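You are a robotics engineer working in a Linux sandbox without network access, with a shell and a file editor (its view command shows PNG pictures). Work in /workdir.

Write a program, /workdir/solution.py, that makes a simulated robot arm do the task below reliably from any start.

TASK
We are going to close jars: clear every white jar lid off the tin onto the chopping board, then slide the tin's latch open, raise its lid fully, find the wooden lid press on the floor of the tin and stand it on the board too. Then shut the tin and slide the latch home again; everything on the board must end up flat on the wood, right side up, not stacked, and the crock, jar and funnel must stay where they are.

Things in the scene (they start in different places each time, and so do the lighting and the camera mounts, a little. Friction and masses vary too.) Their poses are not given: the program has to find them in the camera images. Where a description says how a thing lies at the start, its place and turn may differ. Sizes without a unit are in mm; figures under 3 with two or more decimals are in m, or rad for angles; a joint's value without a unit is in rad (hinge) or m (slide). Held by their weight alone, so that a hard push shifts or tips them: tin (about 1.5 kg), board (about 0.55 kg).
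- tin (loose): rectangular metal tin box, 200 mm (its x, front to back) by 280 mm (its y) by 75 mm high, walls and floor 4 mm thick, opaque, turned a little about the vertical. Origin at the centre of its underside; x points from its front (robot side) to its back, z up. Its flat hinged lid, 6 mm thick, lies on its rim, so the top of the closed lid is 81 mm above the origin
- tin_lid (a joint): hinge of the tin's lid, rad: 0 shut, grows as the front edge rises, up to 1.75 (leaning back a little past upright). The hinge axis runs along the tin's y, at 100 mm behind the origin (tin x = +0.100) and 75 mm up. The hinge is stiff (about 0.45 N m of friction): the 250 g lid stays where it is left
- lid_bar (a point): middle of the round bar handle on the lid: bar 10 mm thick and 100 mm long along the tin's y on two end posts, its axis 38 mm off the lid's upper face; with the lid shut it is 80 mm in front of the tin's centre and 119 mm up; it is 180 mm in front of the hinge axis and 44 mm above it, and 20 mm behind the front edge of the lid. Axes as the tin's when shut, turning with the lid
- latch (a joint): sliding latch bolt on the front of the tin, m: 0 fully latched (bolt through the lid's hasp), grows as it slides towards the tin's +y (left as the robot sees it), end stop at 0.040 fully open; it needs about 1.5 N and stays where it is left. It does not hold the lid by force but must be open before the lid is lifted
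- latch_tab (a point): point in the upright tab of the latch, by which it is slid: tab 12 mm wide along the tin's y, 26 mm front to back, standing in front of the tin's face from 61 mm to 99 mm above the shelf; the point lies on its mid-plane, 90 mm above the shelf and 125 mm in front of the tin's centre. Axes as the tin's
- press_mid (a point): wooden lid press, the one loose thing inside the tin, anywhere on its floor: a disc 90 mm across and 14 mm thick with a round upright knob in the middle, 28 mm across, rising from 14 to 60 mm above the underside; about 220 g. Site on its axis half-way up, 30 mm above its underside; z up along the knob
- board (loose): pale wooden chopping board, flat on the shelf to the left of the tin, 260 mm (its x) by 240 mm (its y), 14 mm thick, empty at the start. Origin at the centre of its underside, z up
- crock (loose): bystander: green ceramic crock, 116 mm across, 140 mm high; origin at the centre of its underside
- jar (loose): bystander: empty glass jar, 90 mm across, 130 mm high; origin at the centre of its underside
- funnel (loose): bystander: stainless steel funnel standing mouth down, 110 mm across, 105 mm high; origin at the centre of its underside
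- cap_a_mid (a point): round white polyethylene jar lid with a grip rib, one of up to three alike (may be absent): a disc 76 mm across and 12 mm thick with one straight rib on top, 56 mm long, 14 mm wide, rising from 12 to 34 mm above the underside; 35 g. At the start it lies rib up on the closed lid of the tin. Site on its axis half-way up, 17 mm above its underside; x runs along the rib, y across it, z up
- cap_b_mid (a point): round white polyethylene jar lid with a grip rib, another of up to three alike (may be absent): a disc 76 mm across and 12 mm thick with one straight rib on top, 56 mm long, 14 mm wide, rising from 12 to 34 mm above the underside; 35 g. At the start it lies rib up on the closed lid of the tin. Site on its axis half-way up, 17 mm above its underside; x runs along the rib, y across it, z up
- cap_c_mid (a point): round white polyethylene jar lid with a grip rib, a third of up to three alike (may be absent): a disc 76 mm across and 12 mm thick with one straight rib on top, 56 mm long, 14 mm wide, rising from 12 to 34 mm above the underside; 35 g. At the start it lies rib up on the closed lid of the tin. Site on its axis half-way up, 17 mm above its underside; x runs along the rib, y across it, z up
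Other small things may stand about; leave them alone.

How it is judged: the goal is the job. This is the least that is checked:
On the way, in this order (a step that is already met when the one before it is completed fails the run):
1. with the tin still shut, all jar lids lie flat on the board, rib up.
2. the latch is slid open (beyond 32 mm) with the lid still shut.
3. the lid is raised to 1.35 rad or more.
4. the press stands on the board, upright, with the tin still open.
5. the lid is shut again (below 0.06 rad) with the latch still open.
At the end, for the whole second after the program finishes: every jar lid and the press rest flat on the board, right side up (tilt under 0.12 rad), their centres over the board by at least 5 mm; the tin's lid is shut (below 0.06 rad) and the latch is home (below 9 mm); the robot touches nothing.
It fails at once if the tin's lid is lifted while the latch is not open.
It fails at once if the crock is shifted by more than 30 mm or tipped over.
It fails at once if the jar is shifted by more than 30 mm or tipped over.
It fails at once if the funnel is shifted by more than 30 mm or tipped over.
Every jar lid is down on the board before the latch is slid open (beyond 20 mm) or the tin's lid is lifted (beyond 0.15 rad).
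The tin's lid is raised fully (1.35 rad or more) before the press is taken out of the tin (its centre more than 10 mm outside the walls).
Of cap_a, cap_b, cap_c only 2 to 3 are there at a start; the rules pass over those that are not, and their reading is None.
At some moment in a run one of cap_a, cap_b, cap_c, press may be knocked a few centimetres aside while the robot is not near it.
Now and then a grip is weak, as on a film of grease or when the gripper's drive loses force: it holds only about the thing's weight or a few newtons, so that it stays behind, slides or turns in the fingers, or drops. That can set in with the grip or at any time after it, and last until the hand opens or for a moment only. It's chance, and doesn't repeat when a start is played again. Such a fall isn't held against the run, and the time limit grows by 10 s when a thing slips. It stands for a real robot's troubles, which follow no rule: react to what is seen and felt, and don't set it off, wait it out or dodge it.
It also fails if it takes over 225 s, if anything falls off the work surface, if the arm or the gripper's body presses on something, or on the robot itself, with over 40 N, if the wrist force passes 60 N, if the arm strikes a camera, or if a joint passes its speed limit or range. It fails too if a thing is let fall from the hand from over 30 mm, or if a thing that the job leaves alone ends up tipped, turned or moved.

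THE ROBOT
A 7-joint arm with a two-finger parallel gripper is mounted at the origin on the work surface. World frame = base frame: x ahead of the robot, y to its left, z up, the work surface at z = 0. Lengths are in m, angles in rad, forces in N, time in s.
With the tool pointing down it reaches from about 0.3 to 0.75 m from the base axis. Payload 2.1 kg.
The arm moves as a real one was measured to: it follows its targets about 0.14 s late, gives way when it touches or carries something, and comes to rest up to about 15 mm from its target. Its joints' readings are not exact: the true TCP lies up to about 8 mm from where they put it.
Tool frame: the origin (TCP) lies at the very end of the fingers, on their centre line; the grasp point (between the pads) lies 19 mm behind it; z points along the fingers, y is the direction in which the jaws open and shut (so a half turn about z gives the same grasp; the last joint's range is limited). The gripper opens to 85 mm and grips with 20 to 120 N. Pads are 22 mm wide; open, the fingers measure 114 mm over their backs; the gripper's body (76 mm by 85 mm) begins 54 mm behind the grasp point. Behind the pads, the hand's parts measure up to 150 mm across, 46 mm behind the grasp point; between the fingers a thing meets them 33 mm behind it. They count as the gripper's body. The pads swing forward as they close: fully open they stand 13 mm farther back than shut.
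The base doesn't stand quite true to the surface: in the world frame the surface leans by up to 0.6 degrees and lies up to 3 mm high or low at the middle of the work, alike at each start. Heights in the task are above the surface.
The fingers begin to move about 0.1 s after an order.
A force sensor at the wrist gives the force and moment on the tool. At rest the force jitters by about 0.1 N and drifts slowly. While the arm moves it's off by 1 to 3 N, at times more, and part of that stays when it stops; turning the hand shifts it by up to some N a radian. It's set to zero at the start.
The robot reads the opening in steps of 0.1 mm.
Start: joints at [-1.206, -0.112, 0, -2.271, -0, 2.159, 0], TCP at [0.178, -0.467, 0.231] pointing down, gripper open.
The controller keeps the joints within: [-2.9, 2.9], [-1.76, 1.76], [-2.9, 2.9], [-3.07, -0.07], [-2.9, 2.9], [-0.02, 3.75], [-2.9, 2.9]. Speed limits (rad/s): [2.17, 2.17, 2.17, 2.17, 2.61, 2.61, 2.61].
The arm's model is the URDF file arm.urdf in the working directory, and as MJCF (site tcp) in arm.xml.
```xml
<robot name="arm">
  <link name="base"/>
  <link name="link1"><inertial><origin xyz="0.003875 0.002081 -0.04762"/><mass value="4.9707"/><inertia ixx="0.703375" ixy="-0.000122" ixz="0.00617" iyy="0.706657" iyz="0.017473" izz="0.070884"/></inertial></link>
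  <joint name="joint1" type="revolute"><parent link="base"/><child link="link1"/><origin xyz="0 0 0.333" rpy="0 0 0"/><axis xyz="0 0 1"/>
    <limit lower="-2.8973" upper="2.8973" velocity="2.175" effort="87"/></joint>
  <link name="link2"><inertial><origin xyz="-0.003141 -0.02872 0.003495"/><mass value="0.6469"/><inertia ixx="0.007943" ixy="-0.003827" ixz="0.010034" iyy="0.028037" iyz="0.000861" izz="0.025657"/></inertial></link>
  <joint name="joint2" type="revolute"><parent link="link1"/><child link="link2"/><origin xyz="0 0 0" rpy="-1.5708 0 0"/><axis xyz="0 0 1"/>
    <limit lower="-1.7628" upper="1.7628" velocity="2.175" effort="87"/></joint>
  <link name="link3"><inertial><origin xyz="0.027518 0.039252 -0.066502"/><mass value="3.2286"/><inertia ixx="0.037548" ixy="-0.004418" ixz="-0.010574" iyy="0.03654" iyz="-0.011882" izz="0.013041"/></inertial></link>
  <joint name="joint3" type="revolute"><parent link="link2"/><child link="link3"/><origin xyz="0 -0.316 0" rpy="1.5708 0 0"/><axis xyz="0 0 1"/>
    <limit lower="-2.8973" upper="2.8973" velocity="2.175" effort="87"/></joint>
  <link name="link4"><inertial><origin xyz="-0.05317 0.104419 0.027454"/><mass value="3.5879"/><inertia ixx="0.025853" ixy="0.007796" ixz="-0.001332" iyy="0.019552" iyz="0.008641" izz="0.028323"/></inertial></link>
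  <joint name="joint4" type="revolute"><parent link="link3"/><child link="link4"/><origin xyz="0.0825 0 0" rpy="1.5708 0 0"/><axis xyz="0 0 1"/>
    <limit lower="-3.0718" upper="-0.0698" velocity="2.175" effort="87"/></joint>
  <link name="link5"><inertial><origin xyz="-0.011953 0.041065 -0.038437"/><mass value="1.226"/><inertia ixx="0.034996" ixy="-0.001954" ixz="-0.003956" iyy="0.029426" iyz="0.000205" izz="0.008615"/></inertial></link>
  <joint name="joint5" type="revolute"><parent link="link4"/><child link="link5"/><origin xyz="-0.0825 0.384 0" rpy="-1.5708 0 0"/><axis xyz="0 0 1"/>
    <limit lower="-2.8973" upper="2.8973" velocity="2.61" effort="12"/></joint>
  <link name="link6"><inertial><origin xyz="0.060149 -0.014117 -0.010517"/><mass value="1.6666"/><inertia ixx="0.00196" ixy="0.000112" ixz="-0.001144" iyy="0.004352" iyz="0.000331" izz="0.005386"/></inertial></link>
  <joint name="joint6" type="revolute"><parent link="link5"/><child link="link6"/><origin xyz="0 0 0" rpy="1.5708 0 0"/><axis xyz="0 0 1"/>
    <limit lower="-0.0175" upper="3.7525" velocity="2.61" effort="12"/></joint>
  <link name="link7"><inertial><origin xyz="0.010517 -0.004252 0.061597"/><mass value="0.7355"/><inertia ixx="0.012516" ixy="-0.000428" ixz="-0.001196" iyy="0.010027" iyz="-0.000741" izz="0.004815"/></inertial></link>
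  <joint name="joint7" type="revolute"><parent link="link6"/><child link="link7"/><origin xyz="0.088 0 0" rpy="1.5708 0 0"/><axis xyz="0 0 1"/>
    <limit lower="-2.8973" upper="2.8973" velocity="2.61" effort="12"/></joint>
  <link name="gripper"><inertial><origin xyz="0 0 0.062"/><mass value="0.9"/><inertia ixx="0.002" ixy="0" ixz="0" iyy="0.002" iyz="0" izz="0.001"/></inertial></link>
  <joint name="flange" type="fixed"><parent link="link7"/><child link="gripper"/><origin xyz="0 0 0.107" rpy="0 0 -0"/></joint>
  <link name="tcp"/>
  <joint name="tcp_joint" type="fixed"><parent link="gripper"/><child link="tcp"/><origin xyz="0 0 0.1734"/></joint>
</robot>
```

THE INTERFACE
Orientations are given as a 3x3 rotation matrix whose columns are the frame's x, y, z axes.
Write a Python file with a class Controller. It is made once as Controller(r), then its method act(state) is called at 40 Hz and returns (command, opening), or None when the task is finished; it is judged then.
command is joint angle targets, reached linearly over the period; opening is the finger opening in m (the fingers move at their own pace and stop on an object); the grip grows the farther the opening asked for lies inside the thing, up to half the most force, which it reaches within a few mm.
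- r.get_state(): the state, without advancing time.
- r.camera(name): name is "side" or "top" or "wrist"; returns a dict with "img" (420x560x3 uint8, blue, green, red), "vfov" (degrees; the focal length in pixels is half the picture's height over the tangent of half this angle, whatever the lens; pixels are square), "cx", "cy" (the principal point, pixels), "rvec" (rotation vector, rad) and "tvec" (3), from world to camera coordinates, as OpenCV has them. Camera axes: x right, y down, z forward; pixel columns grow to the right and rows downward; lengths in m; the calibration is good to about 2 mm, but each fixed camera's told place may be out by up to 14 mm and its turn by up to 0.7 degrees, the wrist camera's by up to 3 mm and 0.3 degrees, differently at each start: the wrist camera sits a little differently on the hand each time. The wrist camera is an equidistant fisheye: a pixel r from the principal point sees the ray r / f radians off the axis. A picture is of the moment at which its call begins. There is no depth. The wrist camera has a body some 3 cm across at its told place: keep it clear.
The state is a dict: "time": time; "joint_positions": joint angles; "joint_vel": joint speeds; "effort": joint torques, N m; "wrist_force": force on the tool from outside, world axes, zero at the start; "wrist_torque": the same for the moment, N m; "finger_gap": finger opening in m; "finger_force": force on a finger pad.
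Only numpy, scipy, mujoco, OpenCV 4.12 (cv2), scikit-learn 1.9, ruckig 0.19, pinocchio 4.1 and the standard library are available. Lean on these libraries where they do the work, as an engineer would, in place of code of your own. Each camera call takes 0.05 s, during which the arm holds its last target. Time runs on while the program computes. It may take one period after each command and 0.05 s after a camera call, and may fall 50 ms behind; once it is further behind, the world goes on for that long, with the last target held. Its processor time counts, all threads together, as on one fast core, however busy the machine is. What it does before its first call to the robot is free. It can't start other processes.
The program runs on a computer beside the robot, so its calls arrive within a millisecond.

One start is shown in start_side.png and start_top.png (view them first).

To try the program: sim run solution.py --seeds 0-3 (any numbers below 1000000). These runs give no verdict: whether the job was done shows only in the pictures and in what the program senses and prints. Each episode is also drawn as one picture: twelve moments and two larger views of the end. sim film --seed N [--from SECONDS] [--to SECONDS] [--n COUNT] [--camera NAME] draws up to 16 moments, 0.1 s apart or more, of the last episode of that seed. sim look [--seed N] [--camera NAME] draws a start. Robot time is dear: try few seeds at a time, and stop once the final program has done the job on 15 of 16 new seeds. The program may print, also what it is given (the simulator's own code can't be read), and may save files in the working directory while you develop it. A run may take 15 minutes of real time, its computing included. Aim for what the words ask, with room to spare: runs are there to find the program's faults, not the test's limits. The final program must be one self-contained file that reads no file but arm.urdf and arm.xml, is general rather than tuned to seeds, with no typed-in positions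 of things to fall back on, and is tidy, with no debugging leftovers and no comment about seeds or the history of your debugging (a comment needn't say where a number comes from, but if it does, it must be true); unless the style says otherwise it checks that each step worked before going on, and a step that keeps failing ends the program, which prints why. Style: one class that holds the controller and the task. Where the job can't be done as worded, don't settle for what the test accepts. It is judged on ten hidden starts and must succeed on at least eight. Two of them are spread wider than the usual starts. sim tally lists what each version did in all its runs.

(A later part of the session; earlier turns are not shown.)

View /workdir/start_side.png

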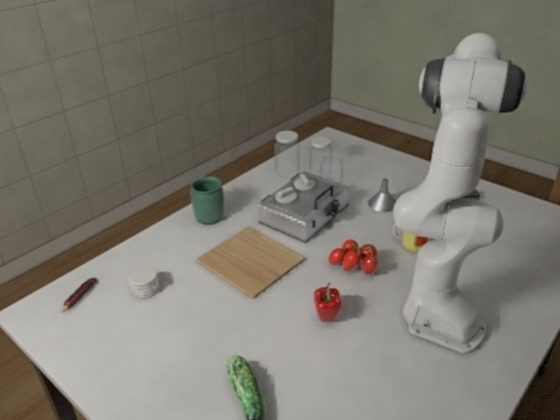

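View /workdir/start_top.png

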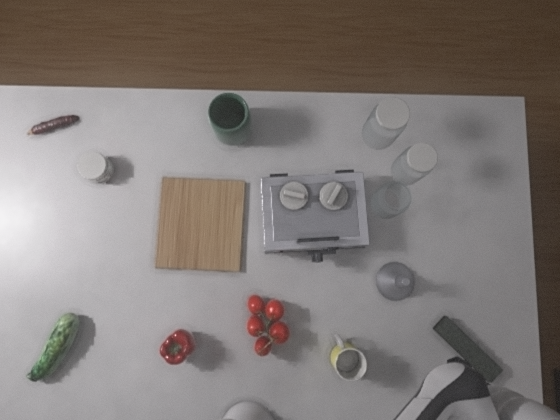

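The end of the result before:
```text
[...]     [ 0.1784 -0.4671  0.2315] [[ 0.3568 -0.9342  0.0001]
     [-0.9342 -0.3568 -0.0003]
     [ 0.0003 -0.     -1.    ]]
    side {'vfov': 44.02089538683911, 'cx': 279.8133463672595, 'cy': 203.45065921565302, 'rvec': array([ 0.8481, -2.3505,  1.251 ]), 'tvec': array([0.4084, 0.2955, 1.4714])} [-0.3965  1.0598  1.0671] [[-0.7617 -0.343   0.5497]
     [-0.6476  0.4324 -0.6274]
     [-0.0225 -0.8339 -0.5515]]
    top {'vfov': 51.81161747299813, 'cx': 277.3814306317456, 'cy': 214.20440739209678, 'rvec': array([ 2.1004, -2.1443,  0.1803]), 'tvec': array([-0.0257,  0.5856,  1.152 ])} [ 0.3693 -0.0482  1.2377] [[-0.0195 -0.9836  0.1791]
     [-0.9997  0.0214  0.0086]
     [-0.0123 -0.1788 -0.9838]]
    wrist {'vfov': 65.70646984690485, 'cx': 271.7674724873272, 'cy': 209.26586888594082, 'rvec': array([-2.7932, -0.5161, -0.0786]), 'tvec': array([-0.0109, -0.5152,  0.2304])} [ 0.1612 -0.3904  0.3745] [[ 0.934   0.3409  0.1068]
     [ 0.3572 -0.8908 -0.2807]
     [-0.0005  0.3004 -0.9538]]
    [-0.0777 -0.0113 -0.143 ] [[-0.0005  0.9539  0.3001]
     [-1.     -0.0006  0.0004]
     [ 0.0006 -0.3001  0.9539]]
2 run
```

```bash
cd /workdir; cat > dev/p1.py <<'E'
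import numpy as np, mujoco, cv2, pickle, time
from scipy.spatial.transform import Rotation as Rot
np.set_printoptions(precision=4,suppress=True)
def down(yaw,tilt=0):
    return Rot.from_euler('ZYX',[yaw,-tilt,np.pi]).as_matrix()
class Controller:
    def __init__(s,r):
        s.r=r
        s.m=mujoco.MjModel.from_xml_path('arm.xml');s.d=mujoco.MjData(s.m)
        s.g=s.run();s.log=[];s.shots=[];s.op=0.085
    def fk(s,q):
        s.d.qpos[:]=q;mujoco.mj_kinematics(s.m,s.d)
        return s.d.site_xpos[0].copy(),s.d.site_xmat[0].reshape(3,3).copy()
    def ik(s,p,R,q):
        q=q.copy();J=np.zeros((6,7))
        for i in range(30):
            a,B=s.fk(q);mujoco.mj_comPos(s.m,s.d);mujoco.mj_jacSite(s.m,s.d,J[:3],J[3:],0)
            e=np.r_[p-a,Rot.from_matrix(R@B.T).as_rotvec()]
            A=np.vstack([J,[0,0,.05,0,0,0,0]]);e=np.r_[e,-.05*q[2]]
            dq=np.linalg.solve(A.T@A+1e-5*np.eye(7),A.T@e);q+=dq*min(1,.3/abs(dq).max())
            if abs(dq).max()<1e-5:break
        return q
    def tick(s):
        s.log.append((s.st,s.q.copy(),s.op));yield s.q,s.op
    def go(s,p,R,T,w=1.0):
        q0=s.q.copy();q1=s.ik(np.array(p),R,q0);n=int(T*40)
        for i in range(1,n+1):
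            u=i/n;s.q=q0+(q1-q0)*(10*u**3-15*u**4+6*u**5);yield from s.tick()
        for i in range(int(w*40)): yield from s.tick()
        print(p,'err',s.fk(s.st['joint_positions'])[0]-p,s.st['joint_positions']-s.q,s.st['wrist_force'])
    def shot(s,n='wrist'):
        c=s.r.camera(n);c['name']=n;c['st']=s.st;s.shots.append(c)
    def run(s):
        s.q=np.array(s.st['joint_positions'])
        s.shot('top');s.shot('side');s.shot()
        yield from s.go([.25,-.42,.33],down(-1),1,0)
        yield from s.go([.55,0,.30],down(0),2);s.shot()
        yield from s.go([.58,0,.20],down(0),1);s.shot()
        yield from s.go([.46,0,.16],down(0),1);s.shot()
        s.op=0.0
        yield from s.go([.40,0,.16],down(0,.5),1);s.shot()
        s.op=0.04
        yield from s.go([.5,0,.18],down(1.57),2);s.shot()
        yield from s.go([.5,0,.18],down(-1.57),3);s.shot()
        yield from s.go([.5,.35,.22],down(0),2);s.shot()
        pickle.dump((s.log,s.shots),open('data/p1.pkl','wb'))
    def act(s,st):
        s.st=st;return next(s.g,None)
E
sim run dev/p1.py --seeds 0; python3 -c "
import pickle,cv2,numpy as np
l,sh=pickle.load(open('data/p1.pkl','rb'))
ims=[c['img'] for c in sh[2:]]+[sh[0]['img']]
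cv2.imwrite('m.png',np.vstack([np.hstack(ims[i:i+3]) for i in (0,3,6)]))
"; python3 -c "import matplotlib; print(matplotlib.__version__)"
```

View /workdir/m.png

```text
seed 0: ran (21.8 s)
  peaks (forces smoothed over 0.04 s; joint_speed as a share of its limit): {'wrist_N': 2.06, 'joint_speed': 0.74}
  printed:
    [0.25, -0.42, 0.33] err [ 0.002  -0.0018 -0.0066] [-0.0059  0.0077  0.0077 -0.0098  0.0001  0.0209  0.0242] [0.3821 0.7141 0.8617]
    [0.55, 0, 0.3] err [-0.0063 -0.0004 -0.0028] [-0.0108 -0.013   0.01   -0.0216 -0.      0.003  -0.0029] [-3.2366 -1.0452  0.074 ]
    [0.58, 0, 0.2] err [ 0.0001 -0.0003 -0.0047] [-0.0107  0.0132  0.01    0.0077  0.     -0.0052 -0.0029] [-2.9187 -1.2169  0.2039]
    [0.46, 0, 0.16] err [ 0.004  -0.0005 -0.0049] [-0.0107  0.0307  0.01    0.0247 -0.     -0.0102 -0.0029] [-2.6971 -1.343   0.1732]
    [0.4, 0, 0.16] err [ 0.0175 -0.0017  0.0103] [-0.0107  0.0298  0.0094  0.0493  0.     -0.0068 -0.0029] [-2.4548 -1.4491 -1.0954]
    [0.5, 0, 0.18] err [-0.003  -0.0008 -0.0021] [-0.0107 -0.0108  0.0093 -0.0212  0.      0.0192  0.0138] [-2.0505 -5.0228  0.1482]
    [0.5, 0, 0.18] err [-0.0031 -0.001  -0.0021] [-0.0107 -0.0108  0.0088 -0.0212  0.      0.019  -0.0178] [ 0.595  -0.3217  0.1348]
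    [0.5, 0.35, 0.22] err [-0.0026 -0.0018 -0.0028] [-0.0083 -0.0117  0.0081 -0.0255  0.      0.0209  0.0143] [-2.7933 -1.1509  0.2054]
seed 0 drawn, picture: /workdir/pics/film_3_0.png
1 run
Traceback (most recent call last):
  File "<string>", line 1, in <module>
    import matplotlib; print(matplotlib.__version__)
    ^^^^^^^^^^^^^^^^^
ModuleNotFoundError: No module named 'matplotlib'
```

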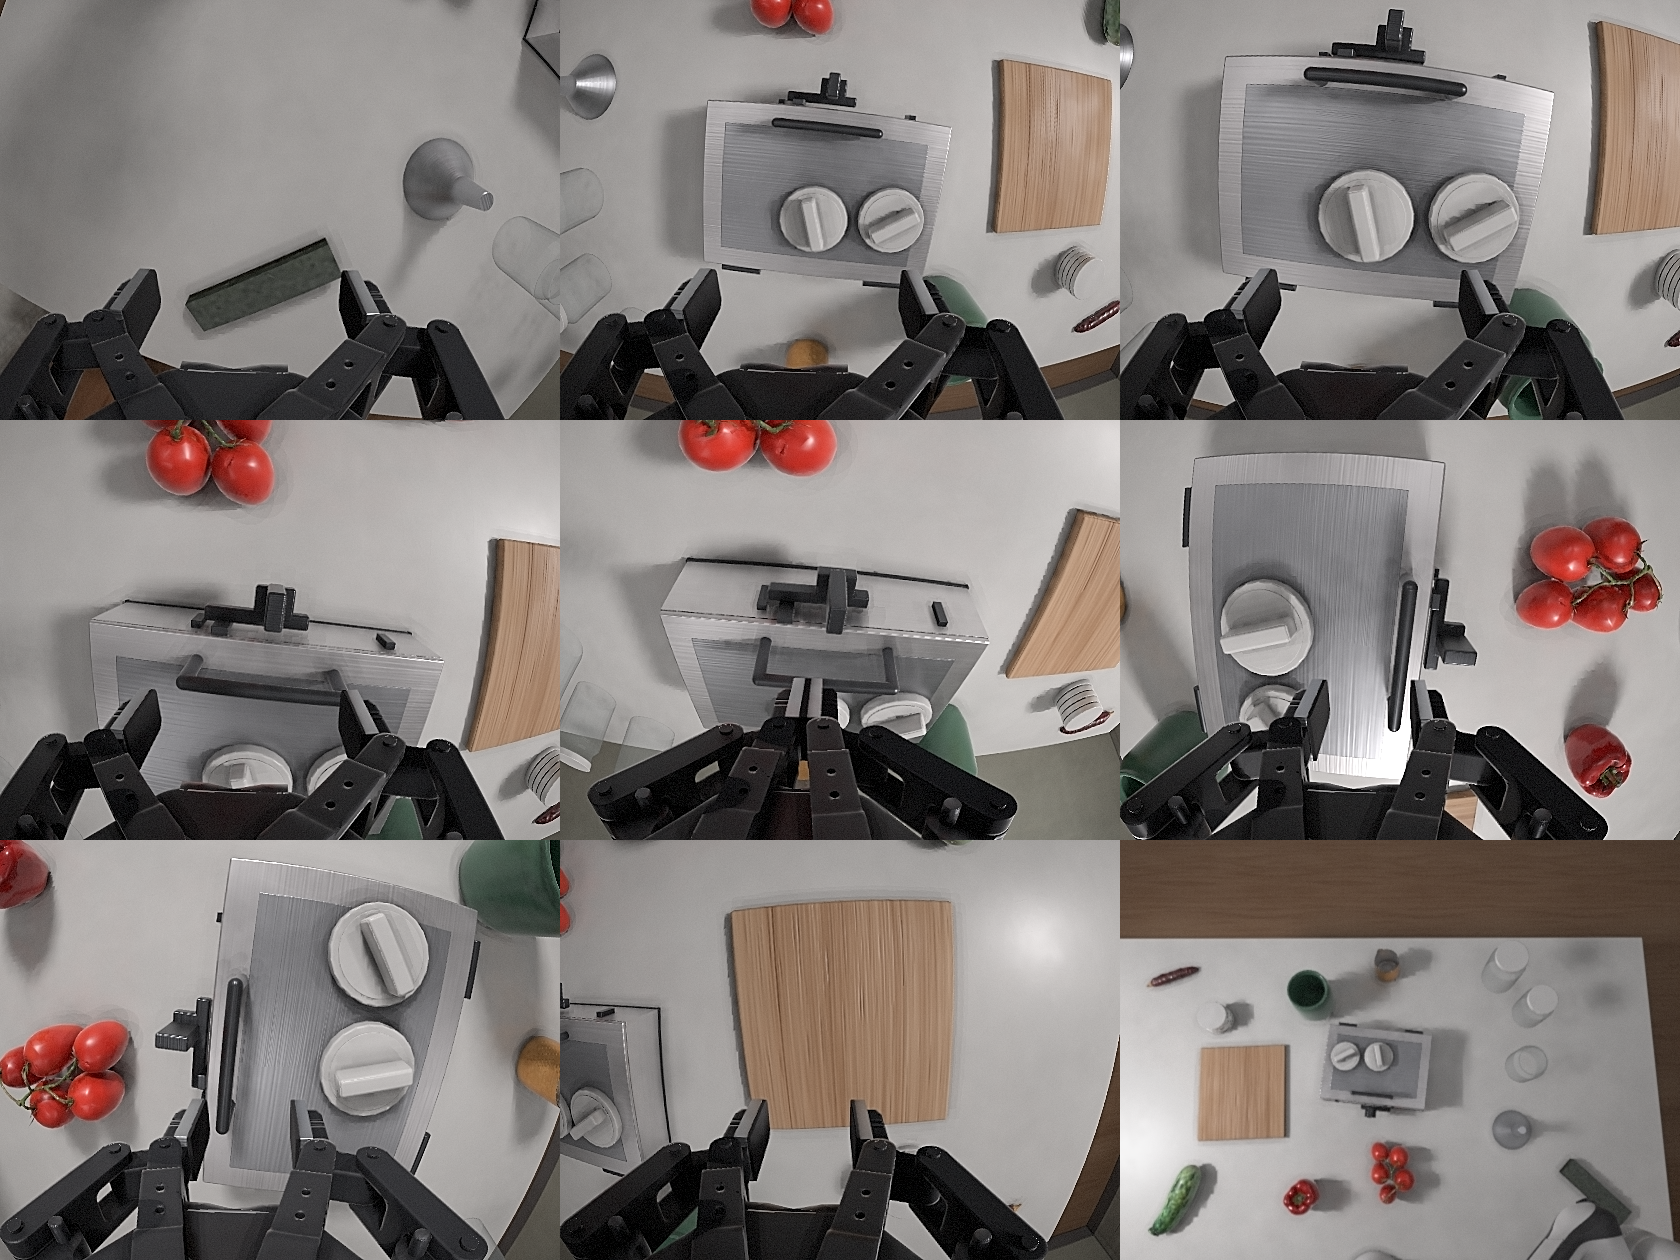

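```bash
cd /workdir; cat > dev/a1.py <<'E'
import pickle,cv2,numpy as np,mujoco
np.set_printoptions(precision=4,suppress=True,linewidth=200)
l,sh=pickle.load(open('data/p1.pkl','rb'))
m=mujoco.MjModel.from_xml_path('arm.xml');d=mujoco.MjData(m)
t=np.array([s['time'] for s,_,_ in l]);q=np.array([s['joint_positions'] for s,_,_ in l]);v=np.array([s['joint_vel'] for s,_,_ in l]);c=np.array([x[1] for x in l]);ef=np.array([s['effort'] for s,_,_ in l]);F=np.array([s['wrist_force'] for s,_,_ in l])
Kq=np.diag([40,30,50,25,35,25,10.]);Kx=np.diag([750,750,750,15,15,15.]);Dq=np.diag([4,6,5,5,3,2,1.]);Dx=np.diag([37,37,37,2,2,2.])
for i in range(0,len(t),8):
    d.qpos[:]=q[i];mujoco.mj_forward(m,d);J=np.zeros((6,7));mujoco.mj_jac(m,d,J[:3],J[3:],d.xpos[-1],m.nbody-1)
    tau=(J.T@Kx@J+Kq)@(c[i-1]-q[i])-(J.T@Dx@J+Dq)@v[i]
    print('%.2f'%t[i],np.round(v[i],2),np.round(tau,2),np.round(ef[i]-d.qfrc_bias,2),np.round(F[i],1),l[i][0]['finger_gap'])
def plot(series,fn,H=200):
    im=np.full((H*len(series),1500,3),255,np.uint8)
    for k,S in enumerate(series):
        lo=min(s.min() for s in S);hi=max(s.max() for s in S)
        for s,col in zip(S,[(0,0,255),(0,150,0),(255,0,0)]):
            cv2.polylines(im,[np.int32(np.c_[t/t[-1]*1499,k*H+H-5-(s-lo)/(hi-lo)*(H-10)])],False,col)
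        cv2.putText(im,'%.3f %.3f'%(lo,hi),(5,k*H+15),0,.5,(0,0,0))
    cv2.imwrite(fn,im)
plot([[q[:,j]-c[:,j],-v[:,j]*.14] for j in range(7)]+[list(F.T)],'m.png',150)
E
python3 dev/a1.py
```

```text
0.00 [-0.   -0.   -0.   -0.    0.    0.01  0.  ] [431.37  14.13 361.93  33.37  17.33   8.15 -12.  ] [-0.2   0.13 -0.21 -0.1  -0.   -0.03 -0.02] [0. 0. 0.] 0.085386
0.35 [ 0.01 -0.    0.   -0.   -0.    0.   -0.  ] [ 2.3  -2.24  1.94  2.11  0.06 -0.   -0.18] [ 0.77 -0.85  0.47  0.78 -0.01 -0.14 -0.15] [-0.2  0.3  0.2] 0.08498700000000001
0.55 [ 0.17 -0.04  0.01  0.15 -0.   -0.23 -0.  ] [  6.6  -10.04   5.65   8.35   0.26   0.47  -0.46] [ 1.86 -4.27  1.37  3.14 -0.01 -0.23 -0.37] [-1.2 -0.1 -2.2] 0.08498700000000001
0.75 [ 0.32 -0.2   0.02  0.29  0.   -0.48 -0.02] [  6.3  -11.23   5.38   8.6    0.43   0.49  -0.47] [ 0.65 -3.64  0.33  2.03 -0.   -0.3  -0.37] [-2.4 -1.6  0.3] 0.08498700000000001
0.95 [ 0.27 -0.22  0.01  0.21  0.   -0.39 -0.02] [ 2.03 -5.96  1.51  4.54  0.16  0.05 -0.4 ] [-0.93 -0.98 -1.07  0.41 -0.09 -0.4  -0.37] [-0.4 -0.8 -0.2] 0.08498700000000001
1.15 [ 0.07 -0.09 -0.    0.04 -0.   -0.1  -0.03] [-0.88 -1.15 -1.29  1.24 -0.17 -0.24 -0.36] [-1.    0.1  -1.33  0.19 -0.15 -0.39 -0.38] [0.4 0.7 0.9] 0.08498700000000001
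1.35 [ 0.    0.01  0.   -0.   -0.   -0.   -0.03] [ 1.38 -1.53  0.53  1.62  0.03 -0.15 -0.4 ] [ 0.52 -0.77 -0.27  0.86 -0.04 -0.34 -0.39] [-0.6 -0.2 -0.3] 0.08498700000000001
1.55 [ 0.17 -0.    0.   -0.   -0.    0.   -0.01] [ 7.55 -0.34  6.16  1.75  0.75  0.07 -0.47] [ 2.32 -0.16  1.3   1.    0.15 -0.19 -0.37] [-1.8 -0.2  0.2] 0.08498700000000001
1.75 [ 0.5   0.02 -0.    0.01 -0.   -0.    0.  ] [12.31  1.65 10.81  2.14  1.4   0.61 -0.39] [ 2.36  0.93  1.68  1.46  0.27  0.18 -0.21] [-1.9  0.2 -0.2] 0.08498700000000001
1.95 [ 0.76  0.13  0.01  0.09 -0.    0.04 -0.  ] [15.57  2.25 13.86  2.26  1.91  0.96 -0.15] [1.81 0.89 1.37 1.42 0.37 0.34 0.09] [ 0.1 -1.1 -0.6] 0.08498700000000001
2.15 [ 0.93  0.21  0.01  0.14 -0.    0.06 -0.  ] [17.16  1.47 15.3   2.28  2.15  0.94  0.11] [1.11 0.06 0.83 1.31 0.42 0.26 0.38] [-2.6 -0.1 -0.7] 0.08498700000000001
2.35 [ 0.97  0.22  0.01  0.15 -0.    0.05  0.04] [16.09  0.58 14.29  2.25  2.    0.84  0.19] [ 0.12 -0.6   0.03  1.31  0.35  0.24  0.44] [-1.2 -0.5 -0.6] 0.08498700000000001
2.55 [ 0.85  0.18  0.    0.13 -0.    0.04  0.04] [12.13 -0.   10.65  2.28  1.54  0.78  0.23] [-1.04 -0.83 -1.    1.35  0.23  0.25  0.43] [-2.  -0.3 -0. ] 0.08498700000000001
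2.75 [ 0.6   0.11 -0.    0.08  0.    0.02  0.02] [ 6.53 -0.32  5.39  2.44  0.9   0.75  0.31] [-1.8  -0.74 -1.86  1.45  0.1   0.29  0.41] [-1.2  1.6 -1.7] 0.08498700000000001
2.95 [0.29 0.06 0.   0.04 0.   0.01 0.  ] [ 1.34 -0.5   0.41  2.51  0.29  0.72  0.32] [-1.81 -0.54 -2.24  1.51  0.01  0.32  0.36] [-2.   0.1  0.5] 0.08498700000000001
3.15 [ 0.04  0.01 -0.    0.01 -0.    0.   -0.  ] [-0.71 -0.53 -1.72  2.52 -0.03  0.68  0.18] [-0.74 -0.32 -1.7   1.52 -0.02  0.32  0.17] [-2.7 -0.6 -0.4] 0.08498700000000001
3.35 [-0.   -0.   -0.02  0.   -0.   -0.    0.  ] [ 0.29 -0.28 -0.66  2.35  0.01  0.62  0.06] [ 0.39 -0.18 -0.51  1.46  0.01  0.29  0.02] [-3.  -1.7  0.2] 0.08498700000000001
3.55 [-0. -0. -0.  0.  0.  0. -0.] [ 0.6  -0.25 -0.33  2.33  0.04  0.61  0.05] [ 0.42 -0.18 -0.51  1.48  0.02  0.3   0.03] [-2.9 -1.4  0.1] 0.08498700000000001
3.75 [-0.  0.  0. -0.  0.  0.  0.] [ 0.55 -0.32 -0.38  2.39  0.02  0.63  0.05] [ 0.41 -0.18 -0.53  1.47  0.02  0.31  0.03] [-2.9 -1.2 -0.2] 0.08498700000000001
3.95 [ 0. -0. -0. -0. -0.  0. -0.] [ 0.53 -0.32 -0.39  2.39  0.05  0.63  0.07] [ 0.41 -0.18 -0.52  1.48  0.02  0.3   0.04] [-3.  -1.2 -0. ] 0.08498700000000001
4.15 [-0. -0.  0. -0. -0.  0.  0.] [ 0.53 -0.31 -0.41  2.38  0.04  0.63  0.06] [ 0.41 -0.18 -0.52  1.48  0.03  0.3   0.03] [-3.2 -1.   0.1] 0.08498700000000001
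4.40 [ 0.    0.02  0.   -0.   -0.    0.03  0.  ] [ 0.49  2.06 -0.44  0.82  0.05  0.67  0.07] [ 0.4   0.64 -0.53  0.91  0.02  0.35  0.04] [-3.5 -1.1  0.4] 0.08498700000000001
4.60 [0.   0.19 0.   0.   0.   0.21 0.  ] [ 0.55  8.13 -0.38 -4.14  0.03  0.36  0.06] [ 0.41  2.44 -0.52 -1.06  0.02  0.3   0.04] [-2.9 -0.9  1. ] 0.08498700000000001
4.80 [ 0.    0.36  0.   -0.04 -0.    0.4  -0.  ] [ 0.56  8.69 -0.37 -5.81  0.03 -0.05  0.07] [ 0.43  1.14 -0.51 -1.21  0.02  0.26  0.04] [-3.3 -1.9  0.1] 0.08498700000000001
5.00 [-0.    0.33 -0.   -0.03 -0.    0.32 -0.  ] [ 0.71  2.12 -0.24 -2.14  0.03  0.16  0.07] [ 0.44 -1.99 -0.49  0.33  0.01  0.36  0.03] [-1.7 -2.  -0.4] 0.08498700000000001
5.20 [-0.    0.11  0.    0.    0.    0.09  0.  ] [ 0.7  -3.28 -0.24  1.28  0.    0.47  0.05] [ 0.46 -2.96 -0.48  0.93 -0.01  0.41  0.03] [-2.7 -2.1 -1.4] 0.08498700000000001
5.40 [-0.   -0.    0.    0.    0.    0.01 -0.  ] [ 0.71 -2.58 -0.24  1.11  0.01  0.42  0.06] [ 0.45 -1.77 -0.48  0.47 -0.    0.34  0.03] [-3.1 -1.   0.1] 0.08498700000000001
5.60 [ 0. -0. -0.  0. -0.  0. -0.] [ 0.67 -2.61 -0.25  1.11  0.03  0.42  0.06] [ 0.45 -1.76 -0.48  0.46  0.    0.33  0.03] [-3.1 -1.5  0.1] 0.08498700000000001
5.80 [-0. -0.  0.  0. -0. -0. -0.] [ 0.65 -2.66 -0.3   1.16  0.02  0.44  0.07] [ 0.45 -1.76 -0.48  0.46 -0.    0.33  0.03] [-3.  -1.2 -0. ] 0.08498700000000001
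6.00 [-0.  0.  0.  0.  0. -0.  0.] [ 0.66 -2.68 -0.29  1.18  0.    0.45  0.05] [ 0.45 -1.76 -0.49  0.46 -0.    0.33  0.03] [-2.7 -1.2  0.3] 0.08498700000000001
6.20 [-0. -0. -0.  0. -0.  0. -0.] [ 0.76 -2.61 -0.18  1.12  0.02  0.42  0.05] [ 0.45 -1.76 -0.48  0.46  0.    0.32  0.03] [-2.9 -1.2  0.2] 0.08498700000000001
6.45 [-0. -0.  0. -0. -0.  0. -0.] [ 0.7  -2.57 -0.25 -1.29  0.02  0.08  0.06] [ 0.46 -1.88 -0.48 -0.68 -0.    0.29  0.03] [-2.9 -1.2  0.1] 0.08498700000000001
6.65 [ 0.   -0.13 -0.   -0.34  0.    0.18 -0.  ] [ 0.69 -4.21 -0.24 -5.99  0.   -0.97  0.06] [ 0.46 -3.7  -0.47 -2.01 -0.01  0.2   0.03] [-1.2 -1.5  0.3] 0.08498700000000001
6.85 [ 0.   -0.41 -0.   -0.76 -0.    0.32  0.  ] [ 0.63 -4.56 -0.29 -7.17  0.02 -1.49  0.06] [ 0.43 -3.95 -0.49 -1.15  0.01  0.28  0.03] [-0.9 -1.7  1.4] 0.08498700000000001
7.05 [-0.   -0.47  0.   -0.75  0.    0.28 -0.  ] [ 0.54 -3.2  -0.4  -4.44  0.01 -0.96  0.06] [ 0.41 -2.66 -0.52  0.18  0.01  0.42  0.03] [-3.2 -2.1  0.7] 0.08498700000000001
7.25 [-0.   -0.25 -0.   -0.34  0.    0.11 -0.  ] [ 0.58 -2.75 -0.36 -0.05  0.03  0.12  0.06] [ 0.41 -1.82 -0.52  0.87  0.02  0.5   0.03] [-4.2 -0.8 -0.9] 0.08498700000000001
7.45 [ 0.   -0.03  0.   -0.02 -0.    0.01 -0.  ] [ 0.47 -2.76 -0.46 -0.28  0.05  0.3   0.08] [ 0.42 -1.93 -0.52 -0.46  0.02  0.37  0.04] [-3.1 -1.1  0.2] 0.08498700000000001
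7.65 [ 0. -0. -0. -0.  0. -0.  0.] [ 0.51 -2.9  -0.39 -0.46  0.03  0.28  0.06] [ 0.4  -2.13 -0.52 -0.62  0.02  0.33  0.04] [-2.8 -1.4  0. ] 0.08498700000000001
7.85 [ 0. -0. -0. -0.  0. -0.  0.] [ 0.54 -2.9  -0.39 -0.48  0.03  0.28  0.06] [ 0.41 -2.13 -0.52 -0.62  0.02  0.33  0.03] [-2.8 -1.3 -0.1] 0.08498700000000001
8.05 [ 0.  0. -0. -0. -0. -0.  0.] [ 0.53 -2.94 -0.39 -0.45  0.03  0.28  0.06] [ 0.4  -2.13 -0.52 -0.62  0.02  0.33  0.04] [-2.7 -1.1 -0.1] 0.08498700000000001
8.25 [ 0. -0. -0.  0.  0.  0. -0.] [ 0.52 -2.9  -0.39 -0.49  0.04  0.26  0.07] [ 0.4  -2.13 -0.51 -0.62  0.03  0.34  0.03] [-2.7 -1.3  0.2] 0.08498700000000001
8.50 [ 0.   -0.01  0.   -0.05  0.    0.16 -0.  ] [ 0.49 -3.59 -0.43 -2.73  0.02  0.39  0.07] [ 0.41 -2.59 -0.51 -1.52  0.03  0.39  0.03] [-2.5 -1.2  0.2] 0.07275100000000001
8.70 [-0.   -0.24 -0.   -0.54  0.    0.86  0.  ] [ 0.6  -5.38 -0.31 -7.38  0.01  0.03  0.05] [ 0.44 -3.83 -0.46 -2.6   0.02  0.33  0.02] [-1.9 -2.   0.4] 0.043491
8.90 [ 0.   -0.59 -0.   -1.05 -0.    1.33  0.  ] [ 0.56 -5.16 -0.35 -9.12  0.04 -0.22  0.06] [ 0.46 -3.55 -0.44 -1.87  0.02  0.28  0.04] [-1.7 -2.1 -0.9] 0.011837
9.10 [-0.   -0.66  0.   -1.02  0.    1.05  0.  ] [ 0.57 -2.94 -0.37 -5.13  0.01  0.03  0.06] [ 0.48 -1.95 -0.45  0.31  0.03  0.3   0.04] [-3.9 -1.7 -0.8] 0.0
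9.30 [ 0.   -0.39 -0.   -0.29 -0.    0.27 -0.  ] [ 0.58  1.26 -0.36 -5.46  0.01 -1.32  0.08] [ 0.51 -1.   -0.44  1.59  0.02  0.36  0.04] [-4.  -1.7 -1.8] 0.0
9.50 [ 0.   -0.06  0.   -0.01  0.   -0.   -0.  ] [ 0.59  2.09 -0.36 -8.08  0.01 -1.55  0.08] [ 0.51 -1.04 -0.44 -0.77  0.02  0.34  0.05] [-2.7 -1.3 -0.5] 0.0
9.70 [ 0.  0. -0. -0. -0.  0.  0.] [ 0.61  1.66 -0.32 -8.02  0.   -1.48  0.07] [ 0.52 -1.6  -0.44 -0.47  0.01  0.49  0.05] [-2.5 -1.4 -1.2] 0.0
9.90 [-0. -0.  0.  0. -0. -0. -0.] [ 0.62  1.76 -0.34 -8.11  0.   -1.51  0.08] [ 0.52 -1.61 -0.43 -0.48  0.01  0.49  0.04] [-2.5 -1.2 -1.3] 0.0
10.10 [ 0.  0.  0.  0. -0.  0. -0.] [ 0.59  1.7  -0.38 -8.05  0.02 -1.49  0.09] [ 0.52 -1.61 -0.44 -0.48  0.02  0.49  0.05] [-2.6 -1.5 -1.2] 0.0
10.30 [ 0. -0. -0.  0. -0.  0.  0.] [ 0.61  1.74 -0.33 -8.08  0.   -1.5   0.07] [ 0.52 -1.61 -0.44 -0.48  0.02  0.49  0.05] [-2.5 -1.4 -1.1] 0.0
10.55 [-0.  0. -0. -0. -0. -0. -0.] [ 0.81  1.75 -0.12 -7.35 -0.2  -1.61 -0.26] [ 0.64 -1.22 -0.29 -0.87 -0.12  0.18 -0.19] [-2.3 -1.3 -1.2] 0.013300000000000001
10.75 [ 0.    0.   -0.   -0.03 -0.   -0.18 -0.3 ] [ 1.01  0.24  0.12 -0.47 -0.43 -0.5  -0.75] [ 0.75 -0.17 -0.19 -0.56 -0.24 -0.22 -0.44] [-2.7 -2.3 -0.3] 0.039767000000000004
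10.95 [-0.    0.01  0.    0.17  0.   -0.38 -0.74] [ 1.12 -0.06  0.18  6.94 -0.5   0.27 -0.99] [ 0.67  0.56 -0.28  2.8  -0.13 -0.11 -0.43] [-2.9 -2.1 -1.8] 0.040033
11.15 [-0.    0.21  0.    0.51  0.   -0.62 -1.13] [ 1.15  1.1   0.21  7.75 -0.48  0.35 -1.12] [ 0.59  1.54 -0.36  1.84 -0.03 -0.21 -0.39] [-4.4 -2.  -1.6] 0.040033
11.35 [ 0.    0.41  0.    0.68  0.   -0.71 -1.39] [ 1.07  1.28  0.15  7.3  -0.4   0.39 -1.14] [ 0.5   1.24 -0.45  1.15  0.05 -0.26 -0.35] [-4.  -3.3 -0.3] 0.040033
11.55 [-0.    0.48 -0.    0.72  0.   -0.71 -1.43] [ 1.09  0.95  0.19  6.42 -0.32  0.44 -1.06] [ 0.45  0.64 -0.48  0.82  0.09 -0.29 -0.31] [-3.4 -3.8 -0.7] 0.040033
11.75 [-0.    0.44  0.    0.64 -0.   -0.61 -1.25] [ 0.94  0.44  0.02  5.12 -0.18  0.41 -0.83] [ 0.43  0.15 -0.48  0.6   0.07 -0.31 -0.28] [-2.2 -5.8  0.1] 0.040033
11.95 [-0.    0.33 -0.    0.47 -0.   -0.44 -0.9 ] [ 0.86 -0.02 -0.04  3.72 -0.12  0.28 -0.6 ] [ 0.48 -0.2  -0.42  0.52  0.03 -0.33 -0.27] [-0.7 -5.4 -0.5] 0.040033
12.15 [-0.    0.19  0.    0.26 -0.   -0.22 -0.47] [ 0.8  -0.38 -0.12  2.5  -0.06  0.09 -0.37] [ 0.57 -0.35 -0.33  0.6  -0.04 -0.36 -0.29] [-1.2 -5.2 -0.2] 0.040033
12.35 [ 0.    0.06  0.    0.08  0.   -0.06 -0.13] [ 0.83 -0.45 -0.06  1.91 -0.1  -0.07 -0.31] [ 0.67 -0.25 -0.22  0.83 -0.11 -0.38 -0.35] [-1.6 -4.7 -0.2] 0.040033
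12.55 [-0.    0.   -0.    0.   -0.   -0.   -0.02] [ 0.91 -0.26  0.01  2.09 -0.13 -0.11 -0.36] [ 0.72  0.   -0.19  1.15 -0.15 -0.39 -0.39] [-2.2 -4.9  0.3] 0.040033
12.75 [-0.    0.01  0.   -0.   -0.    0.   -0.  ] [ 0.92 -0.36  0.02  2.18 -0.13 -0.08 -0.36] [ 0.73  0.02 -0.17  1.14 -0.15 -0.38 -0.39] [-2.2 -5.1  0.1] 0.040033
12.95 [ 0.  0. -0. -0.  0. -0. -0.] [ 0.93 -0.28  0.04  2.11 -0.15 -0.1  -0.37] [ 0.73  0.01 -0.17  1.14 -0.16 -0.38 -0.39] [-2.2 -5.  -0.1] 0.040033
13.15 [-0.  0.  0.  0.  0.  0. -0.] [ 0.9  -0.29 -0.02  2.11 -0.14 -0.11 -0.36] [ 0.73  0.01 -0.17  1.14 -0.15 -0.38 -0.39] [-1.9 -5.1  0. ] 0.040033
13.35 [ 0. -0.  0. -0.  0.  0. -0.] [ 0.87 -0.24 -0.03  2.09 -0.14 -0.12 -0.36] [ 0.72  0.01 -0.16  1.14 -0.15 -0.38 -0.39] [-2.1 -5.   0.1] 0.040033
13.60 [-0. -0.  0. -0.  0.  0.  0.] [ 0.77 -0.26 -0.14  2.11 -0.06 -0.11 -0.16] [ 0.65  0.   -0.25  1.15 -0.1  -0.38 -0.25] [-2.2 -5.1  0.1] 0.040033
13.80 [-0.   -0.01 -0.    0.   -0.    0.    0.11] [ 0.35 -0.15 -0.52  2.03  0.29 -0.14  0.72] [ 0.27  0.01 -0.6   1.15  0.19 -0.38  0.46] [-2.4 -5.4  0.3] 0.040033
14.00 [ 0.   -0.   -0.    0.    0.   -0.    0.53] [ 0.38 -0.2  -0.47  2.04  0.3  -0.12  0.89] [ 0.37 -0.   -0.5   1.15  0.12 -0.38  0.43] [-2.6 -4.5  0.8] 0.040033
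14.20 [ 0.   -0.   -0.   -0.    0.   -0.    0.92] [ 0.31 -0.25 -0.55  2.13  0.33 -0.09  1.1 ] [ 0.46  0.01 -0.41  1.15  0.07 -0.38  0.41] [-2.6 -4.4  0.2] 0.040033
14.40 [-0.  -0.   0.  -0.   0.  -0.   1.3] [ 0.32 -0.23 -0.57  2.1   0.35 -0.11  1.27] [ 0.56  0.01 -0.32  1.15  0.01 -0.38  0.39] [-2.5 -5.2 -0.2] 0.040033
14.60 [-0.   -0.   -0.    0.   -0.    0.    1.63] [ 0.33 -0.23 -0.53  2.07  0.35 -0.12  1.38] [ 0.63  0.   -0.25  1.14 -0.04 -0.39  0.36] [-3.4 -2.9  0.2] 0.040033
14.80 [ 0.   -0.   -0.   -0.    0.01 -0.    1.85] [ 0.33 -0.24 -0.53  2.1   0.31 -0.1   1.42] [ 0.7   0.01 -0.18  1.16 -0.09 -0.38  0.32] [-3.6 -2.5  0.8] 0.040033
15.00 [-0.    0.    0.   -0.   -0.   -0.    1.94] [ 0.35 -0.37 -0.53  2.21  0.32 -0.06  1.4 ] [ 0.72  0.   -0.14  1.15 -0.11 -0.38  0.29] [-3.6 -2.1 -0.5] 0.040033
15.20 [-0.  -0.   0.  -0.  -0.  -0.   1.9] [ 0.41 -0.27 -0.47  2.15  0.29 -0.08  1.3 ] [ 0.73  0.   -0.14  1.15 -0.12 -0.38  0.28] [-2.2 -1.  -0.3] 0.040033
15.40 [-0.    0.   -0.    0.    0.    0.    1.73] [ 0.52 -0.28 -0.35  2.08  0.24 -0.11  1.15] [ 0.71 -0.   -0.16  1.15 -0.1  -0.37  0.26] [-1.4 -0.5  0.9] 0.040033
15.60 [ 0.   -0.    0.   -0.   -0.   -0.    1.44] [ 0.46 -0.22 -0.41  2.12  0.21 -0.1   0.97] [ 0.66 -0.   -0.2   1.15 -0.07 -0.37  0.26] [ 0.1 -0.7  0.3] 0.040033
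15.80 [ 0.    0.   -0.    0.    0.   -0.    1.08] [ 0.58 -0.26 -0.29  2.1   0.16 -0.1   0.74] [ 0.59 -0.   -0.29  1.16 -0.02 -0.37  0.27] [0.2 0.5 0.1] 0.040033
16.00 [ 0.    0.    0.    0.   -0.    0.    0.69] [ 0.58 -0.22 -0.29  2.02  0.15 -0.13  0.55] [ 0.52  0.01 -0.36  1.15  0.04 -0.37  0.28] [ 0.4 -0.1  0.6] 0.040033
16.20 [ 0.    0.   -0.   -0.    0.    0.    0.33] [ 0.63 -0.32 -0.24  2.16  0.13 -0.1   0.41] [ 0.42 -0.01 -0.45  1.16  0.1  -0.37  0.31] [ 0.7 -0.6 -0.5] 0.040033
16.40 [ 0.    0.   -0.    0.    0.    0.    0.09] [ 0.58 -0.28 -0.28  2.12  0.14 -0.1   0.38] [ 0.35 -0.   -0.52  1.16  0.14 -0.37  0.36] [ 0.3 -0.6  0.2] 0.040033
16.60 [-0.    0.    0.    0.    0.   -0.    0.01] [ 0.57 -0.25 -0.31  2.09  0.18 -0.1   0.41] [ 0.32  0.   -0.55  1.16  0.15 -0.37  0.38] [ 0.8 -0.4  0.2] 0.040033
16.80 [ 0. -0.  0. -0.  0. -0.  0.] [ 0.52 -0.26 -0.34  2.12  0.19 -0.1   0.42] [ 0.32 -0.   -0.56  1.15  0.17 -0.37  0.39] [ 0.9 -0.3  0.2] 0.040033
17.00 [-0. -0. -0. -0. -0.  0.  0.] [ 0.57 -0.25 -0.31  2.11  0.18 -0.11  0.41] [ 0.31  0.   -0.56  1.16  0.17 -0.37  0.39] [ 0.8 -0.3  0.1] 0.040033
17.20 [ 0. -0. -0.  0. -0. -0. -0.] [ 0.55 -0.25 -0.31  2.1   0.18 -0.1   0.42] [ 0.31 -0.   -0.56  1.15  0.17 -0.37  0.39] [ 0.9 -0.4  0.1] 0.040033
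17.40 [ 0.  0.  0.  0. -0.  0.  0.] [ 0.52 -0.26 -0.34  2.08  0.18 -0.12  0.42] [ 0.31 -0.01 -0.55  1.15  0.17 -0.37  0.4 ] [ 0.6 -0.3  0.1] 0.040033
17.65 [-0. -0. -0.  0.  0. -0. -0.] [ 1.95 -0.27  0.88  2.48  0.08 -0.05  0.13] [ 0.91  0.04 -0.09  1.28  0.09 -0.37  0.21] [ 0.7 -0.4 -0.2] 0.040033
17.85 [ 0.12  0.02  0.    0.07  0.   -0.04 -0.11] [ 5.4  -0.09  3.97  3.49 -0.14  0.18 -0.69] [ 1.92  0.31  0.88  1.49 -0.13 -0.35 -0.45] [ 1.  -0.5 -0.5] 0.040033
18.05 [ 0.29  0.09  0.    0.19 -0.   -0.08 -0.43] [ 8.43 -0.07  6.81  4.51 -0.01  0.42 -0.85] [ 1.99  0.43  1.12  1.5  -0.05 -0.35 -0.41] [-0.3 -1.2  0.2] 0.040033
18.25 [ 0.45  0.18  0.    0.32  0.   -0.13 -0.68] [11.13 -0.27  9.38  5.11  0.13  0.6  -0.98] [ 1.9   0.34  1.24  1.32  0.03 -0.38 -0.38] [-1.7 -2.3 -1.2] 0.040033
18.45 [ 0.56  0.24  0.    0.4  -0.   -0.17 -0.83] [12.46 -0.49 10.76  5.09  0.32  0.65 -1.  ] [ 1.5   0.12  1.08  1.08  0.1  -0.42 -0.34] [-1.5 -0.2  0. ] 0.040033
18.65 [ 0.57  0.25  0.    0.42  0.   -0.17 -0.86] [12.02 -0.72 10.42  4.75  0.4   0.6  -0.94] [ 0.84 -0.12  0.59  0.91  0.1  -0.45 -0.31] [-1.8  0.7 -1.7] 0.040033
18.85 [ 0.5   0.23  0.    0.37 -0.   -0.15 -0.75] [ 9.43 -0.86  8.08  4.03  0.39  0.43 -0.78] [ 0.07 -0.31 -0.07  0.87  0.06 -0.45 -0.3 ] [-2.8  2.  -0.7] 0.040033
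19.05 [ 0.36  0.17  0.    0.27 -0.   -0.11 -0.55] [ 5.35 -0.84  4.38  3.27  0.24  0.25 -0.55] [-0.55 -0.39 -0.73  0.92 -0.02 -0.43 -0.3 ] [-3.3 -0.7  0.3] 0.040033
19.25 [ 0.17  0.1  -0.    0.15  0.   -0.06 -0.3 ] [ 1.65 -0.87  0.94  2.62  0.    0.07 -0.4 ] [-0.64 -0.39 -1.    1.03 -0.1  -0.42 -0.31] [-4.7 -0.4  0.2] 0.040033
19.45 [ 0.02  0.03  0.    0.05  0.   -0.02 -0.1 ] [ 0.11 -0.71 -0.6   2.21 -0.13 -0.07 -0.33] [ 0.1  -0.34 -0.6   1.17 -0.13 -0.4  -0.35] [-3.5 -0.4  0.1] 0.040033
19.65 [-0.    0.   -0.    0.    0.   -0.   -0.03] [ 0.62 -0.66 -0.12  2.3  -0.13 -0.07 -0.34] [ 0.7  -0.24 -0.06  1.32 -0.13 -0.38 -0.38] [-2.8 -1.1  0.1] 0.040033
19.85 [ 0.  0.  0. -0.  0.  0. -0.] [ 0.67 -0.61 -0.07  2.27 -0.13 -0.09 -0.36] [ 0.69 -0.23 -0.08  1.34 -0.14 -0.39 -0.39] [-2.9 -1.2  0.1] 0.040033
20.05 [ 0.  0. -0. -0. -0. -0. -0.] [ 0.62 -0.67 -0.1   2.31 -0.11 -0.08 -0.36] [ 0.68 -0.23 -0.08  1.33 -0.14 -0.39 -0.39] [-2.9 -1.2 -0. ] 0.040033
20.25 [ 0. -0.  0.  0. -0. -0.  0.] [ 0.64 -0.6  -0.1   2.26 -0.12 -0.08 -0.36] [ 0.69 -0.22 -0.09  1.33 -0.14 -0.38 -0.38] [-2.8 -1.1  0.2] 0.040033
```

```bash
cd /workdir; cat > dev/a2.py <<'E'
exec(open('dev/a1.py').read().split('Kq=')[0])
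print(c.min(0))
ok=np.where((c[:,3]>-3.0)&(t>0.5))[0];ok=ok[(ok>5)&(ok<len(t)-2)]
ok=[i for i in ok if (c[i-5:i,3]>-3).all()]
for off in (0,0.1,0.1734):
  for lag in (1,1.5,2,2.5,3):
    A=[];b=[]
    for i in ok:
        d.qpos[:]=q[i];d.qvel[:]=0;mujoco.mj_forward(m,d);J=np.zeros((6,7));mujoco.mj_jac(m,d,J[:3],J[3:],d.xpos[-1]+off*d.xmat[-1].reshape(3,3)[:,2],m.nbody-1)
        e=(c[i-int(lag)]+c[i-int(lag+.5)])/2-q[i]
        A.append(np.c_[np.diag(e),J[:3].T@J[:3]@e,J[3:].T@J[3:]@e,-np.diag(v[i]),-J[:3].T@J[:3]@v[i],-J[3:].T@J[3:]@v[i]]);b.append(ef[i]-d.qfrc_bias)
    A=np.vstack(A);b=np.hstack(b);x=np.linalg.lstsq(A,b,rcond=None)[0]
    print(off,lag,np.round(x,1),(A@x-b).reshape(-1,7).std(0).round(2))
E
python3 dev/a2.py
```

```text
[-1.206  -0.5077 -0.     -3.1034 -0.      1.9075 -1.57  ]
0 1 [ 31.4  28.5  56.4  23.1  57.8  25.2  10.9 340.9  12.2   5.2   6.1  10.    5.3  -1.2   2.8   1.4  37.6   1.9] [0.12 0.11 0.11 0.13 0.03 0.05 0.06]
0 1.5 [ 33.3  29.2  56.6  23.3  63.2  25.8  10.9 368.9  13.7   5.    6.2   9.1   5.2  -1.1   2.5   1.2  37.    1.9] [0.08 0.08 0.08 0.09 0.02 0.03 0.03]
0 2 [ 35.2  30.1  56.7  23.   63.8  26.5  10.3 398.1  14.8   4.8   6.3   7.5   5.   -0.9   2.3   1.1  35.8   1.9] [0.07 0.06 0.06 0.08 0.01 0.02 0.01]
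0 2.5 [ 36.6  31.3  56.8  22.2  60.8  27.1   9.5 422.7  15.2   4.4   6.4   5.8   4.6  -0.6   2.    0.8  33.5   1.8] [0.1  0.08 0.08 0.12 0.02 0.03 0.04]
0 3 [ 37.7  32.8  56.7  21.   53.4  27.8   8.6 445.2  15.    4.    6.5   3.5   4.2  -0.1   1.6   0.6  30.6   1.5] [0.17 0.13 0.12 0.18 0.03 0.04 0.07]
0.1 1 [ 32.7  36.3  55.   20.6 543.4  30.5  10.2 319.7  12.9   5.3   6.9   6.3   5.   -2.6   3.1   1.3  35.3   2. ] [0.11 0.13 0.1  0.16 0.1  0.13 0.06]
0.1 1.5 [ 34.6  37.7  55.2  20.7 558.5  31.3  10.3 344.4  14.3   5.1   7.    5.3   4.9  -2.5   2.8   1.2  34.5   2. ] [0.09 0.1  0.08 0.13 0.09 0.14 0.03]
0.1 2 [ 36.5  39.3  55.3  20.3 566.2  32.2   9.9 370.   15.3   4.8   7.    3.7   4.7  -2.2   2.4   1.   33.3   2. ] [0.09 0.08 0.08 0.12 0.08 0.15 0.01]
0.1 2.5 [ 37.8  41.2  55.4  19.6 565.6  33.    9.2 391.2  15.6   4.5   7.1   2.    4.4  -1.8   2.1   0.8  31.    1.8] [0.12 0.1  0.11 0.15 0.08 0.16 0.04]
0.1 3 [ 38.9  43.3  55.3  18.4 557.2  33.8   8.4 410.4  15.2   4.1   7.1  -0.3   4.1  -1.2   1.7   0.6  28.2   1.6] [0.19 0.14 0.15 0.19 0.08 0.18 0.06]
0.1734 1 [ 34.7  40.   52.8  20.9 789.5  31.7  10.2 293.3  12.9   5.4   7.3   0.6   4.9  -3.2   3.2   1.3  32.6   2. ] [0.12 0.16 0.11 0.22 0.15 0.19 0.06]
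0.1734 1.5 [ 36.6  41.7  52.9  21.2 807.4  32.6  10.5 314.7  14.1   5.2   7.3  -0.4   4.8  -3.1   2.8   1.2  31.7   2. ] [0.1  0.14 0.1  0.21 0.14 0.2  0.03]
0.1734 2 [ 38.5  43.7  53.1  21.  816.2  33.4  10.2 336.5  14.9   4.9   7.3  -2.    4.7  -2.8   2.5   1.   30.5   1.9] [0.11 0.14 0.12 0.2  0.13 0.22 0.01]
0.1734 2.5 [ 39.7  45.8  53.1  20.4 814.5  34.2   9.7 354.3  15.    4.6   7.3  -3.6   4.4  -2.3   2.    0.9  28.3   1.7] [0.16 0.15 0.15 0.21 0.12 0.24 0.04]
0.1734 3 [ 40.6  48.1  53.1  19.4 803.4  34.9   9.1 370.2  14.4   4.1   7.3  -5.7   4.1  -1.6   1.6   0.7  25.6   1.5] [0.22 0.18 0.2  0.25 0.11 0.25 0.07]
```

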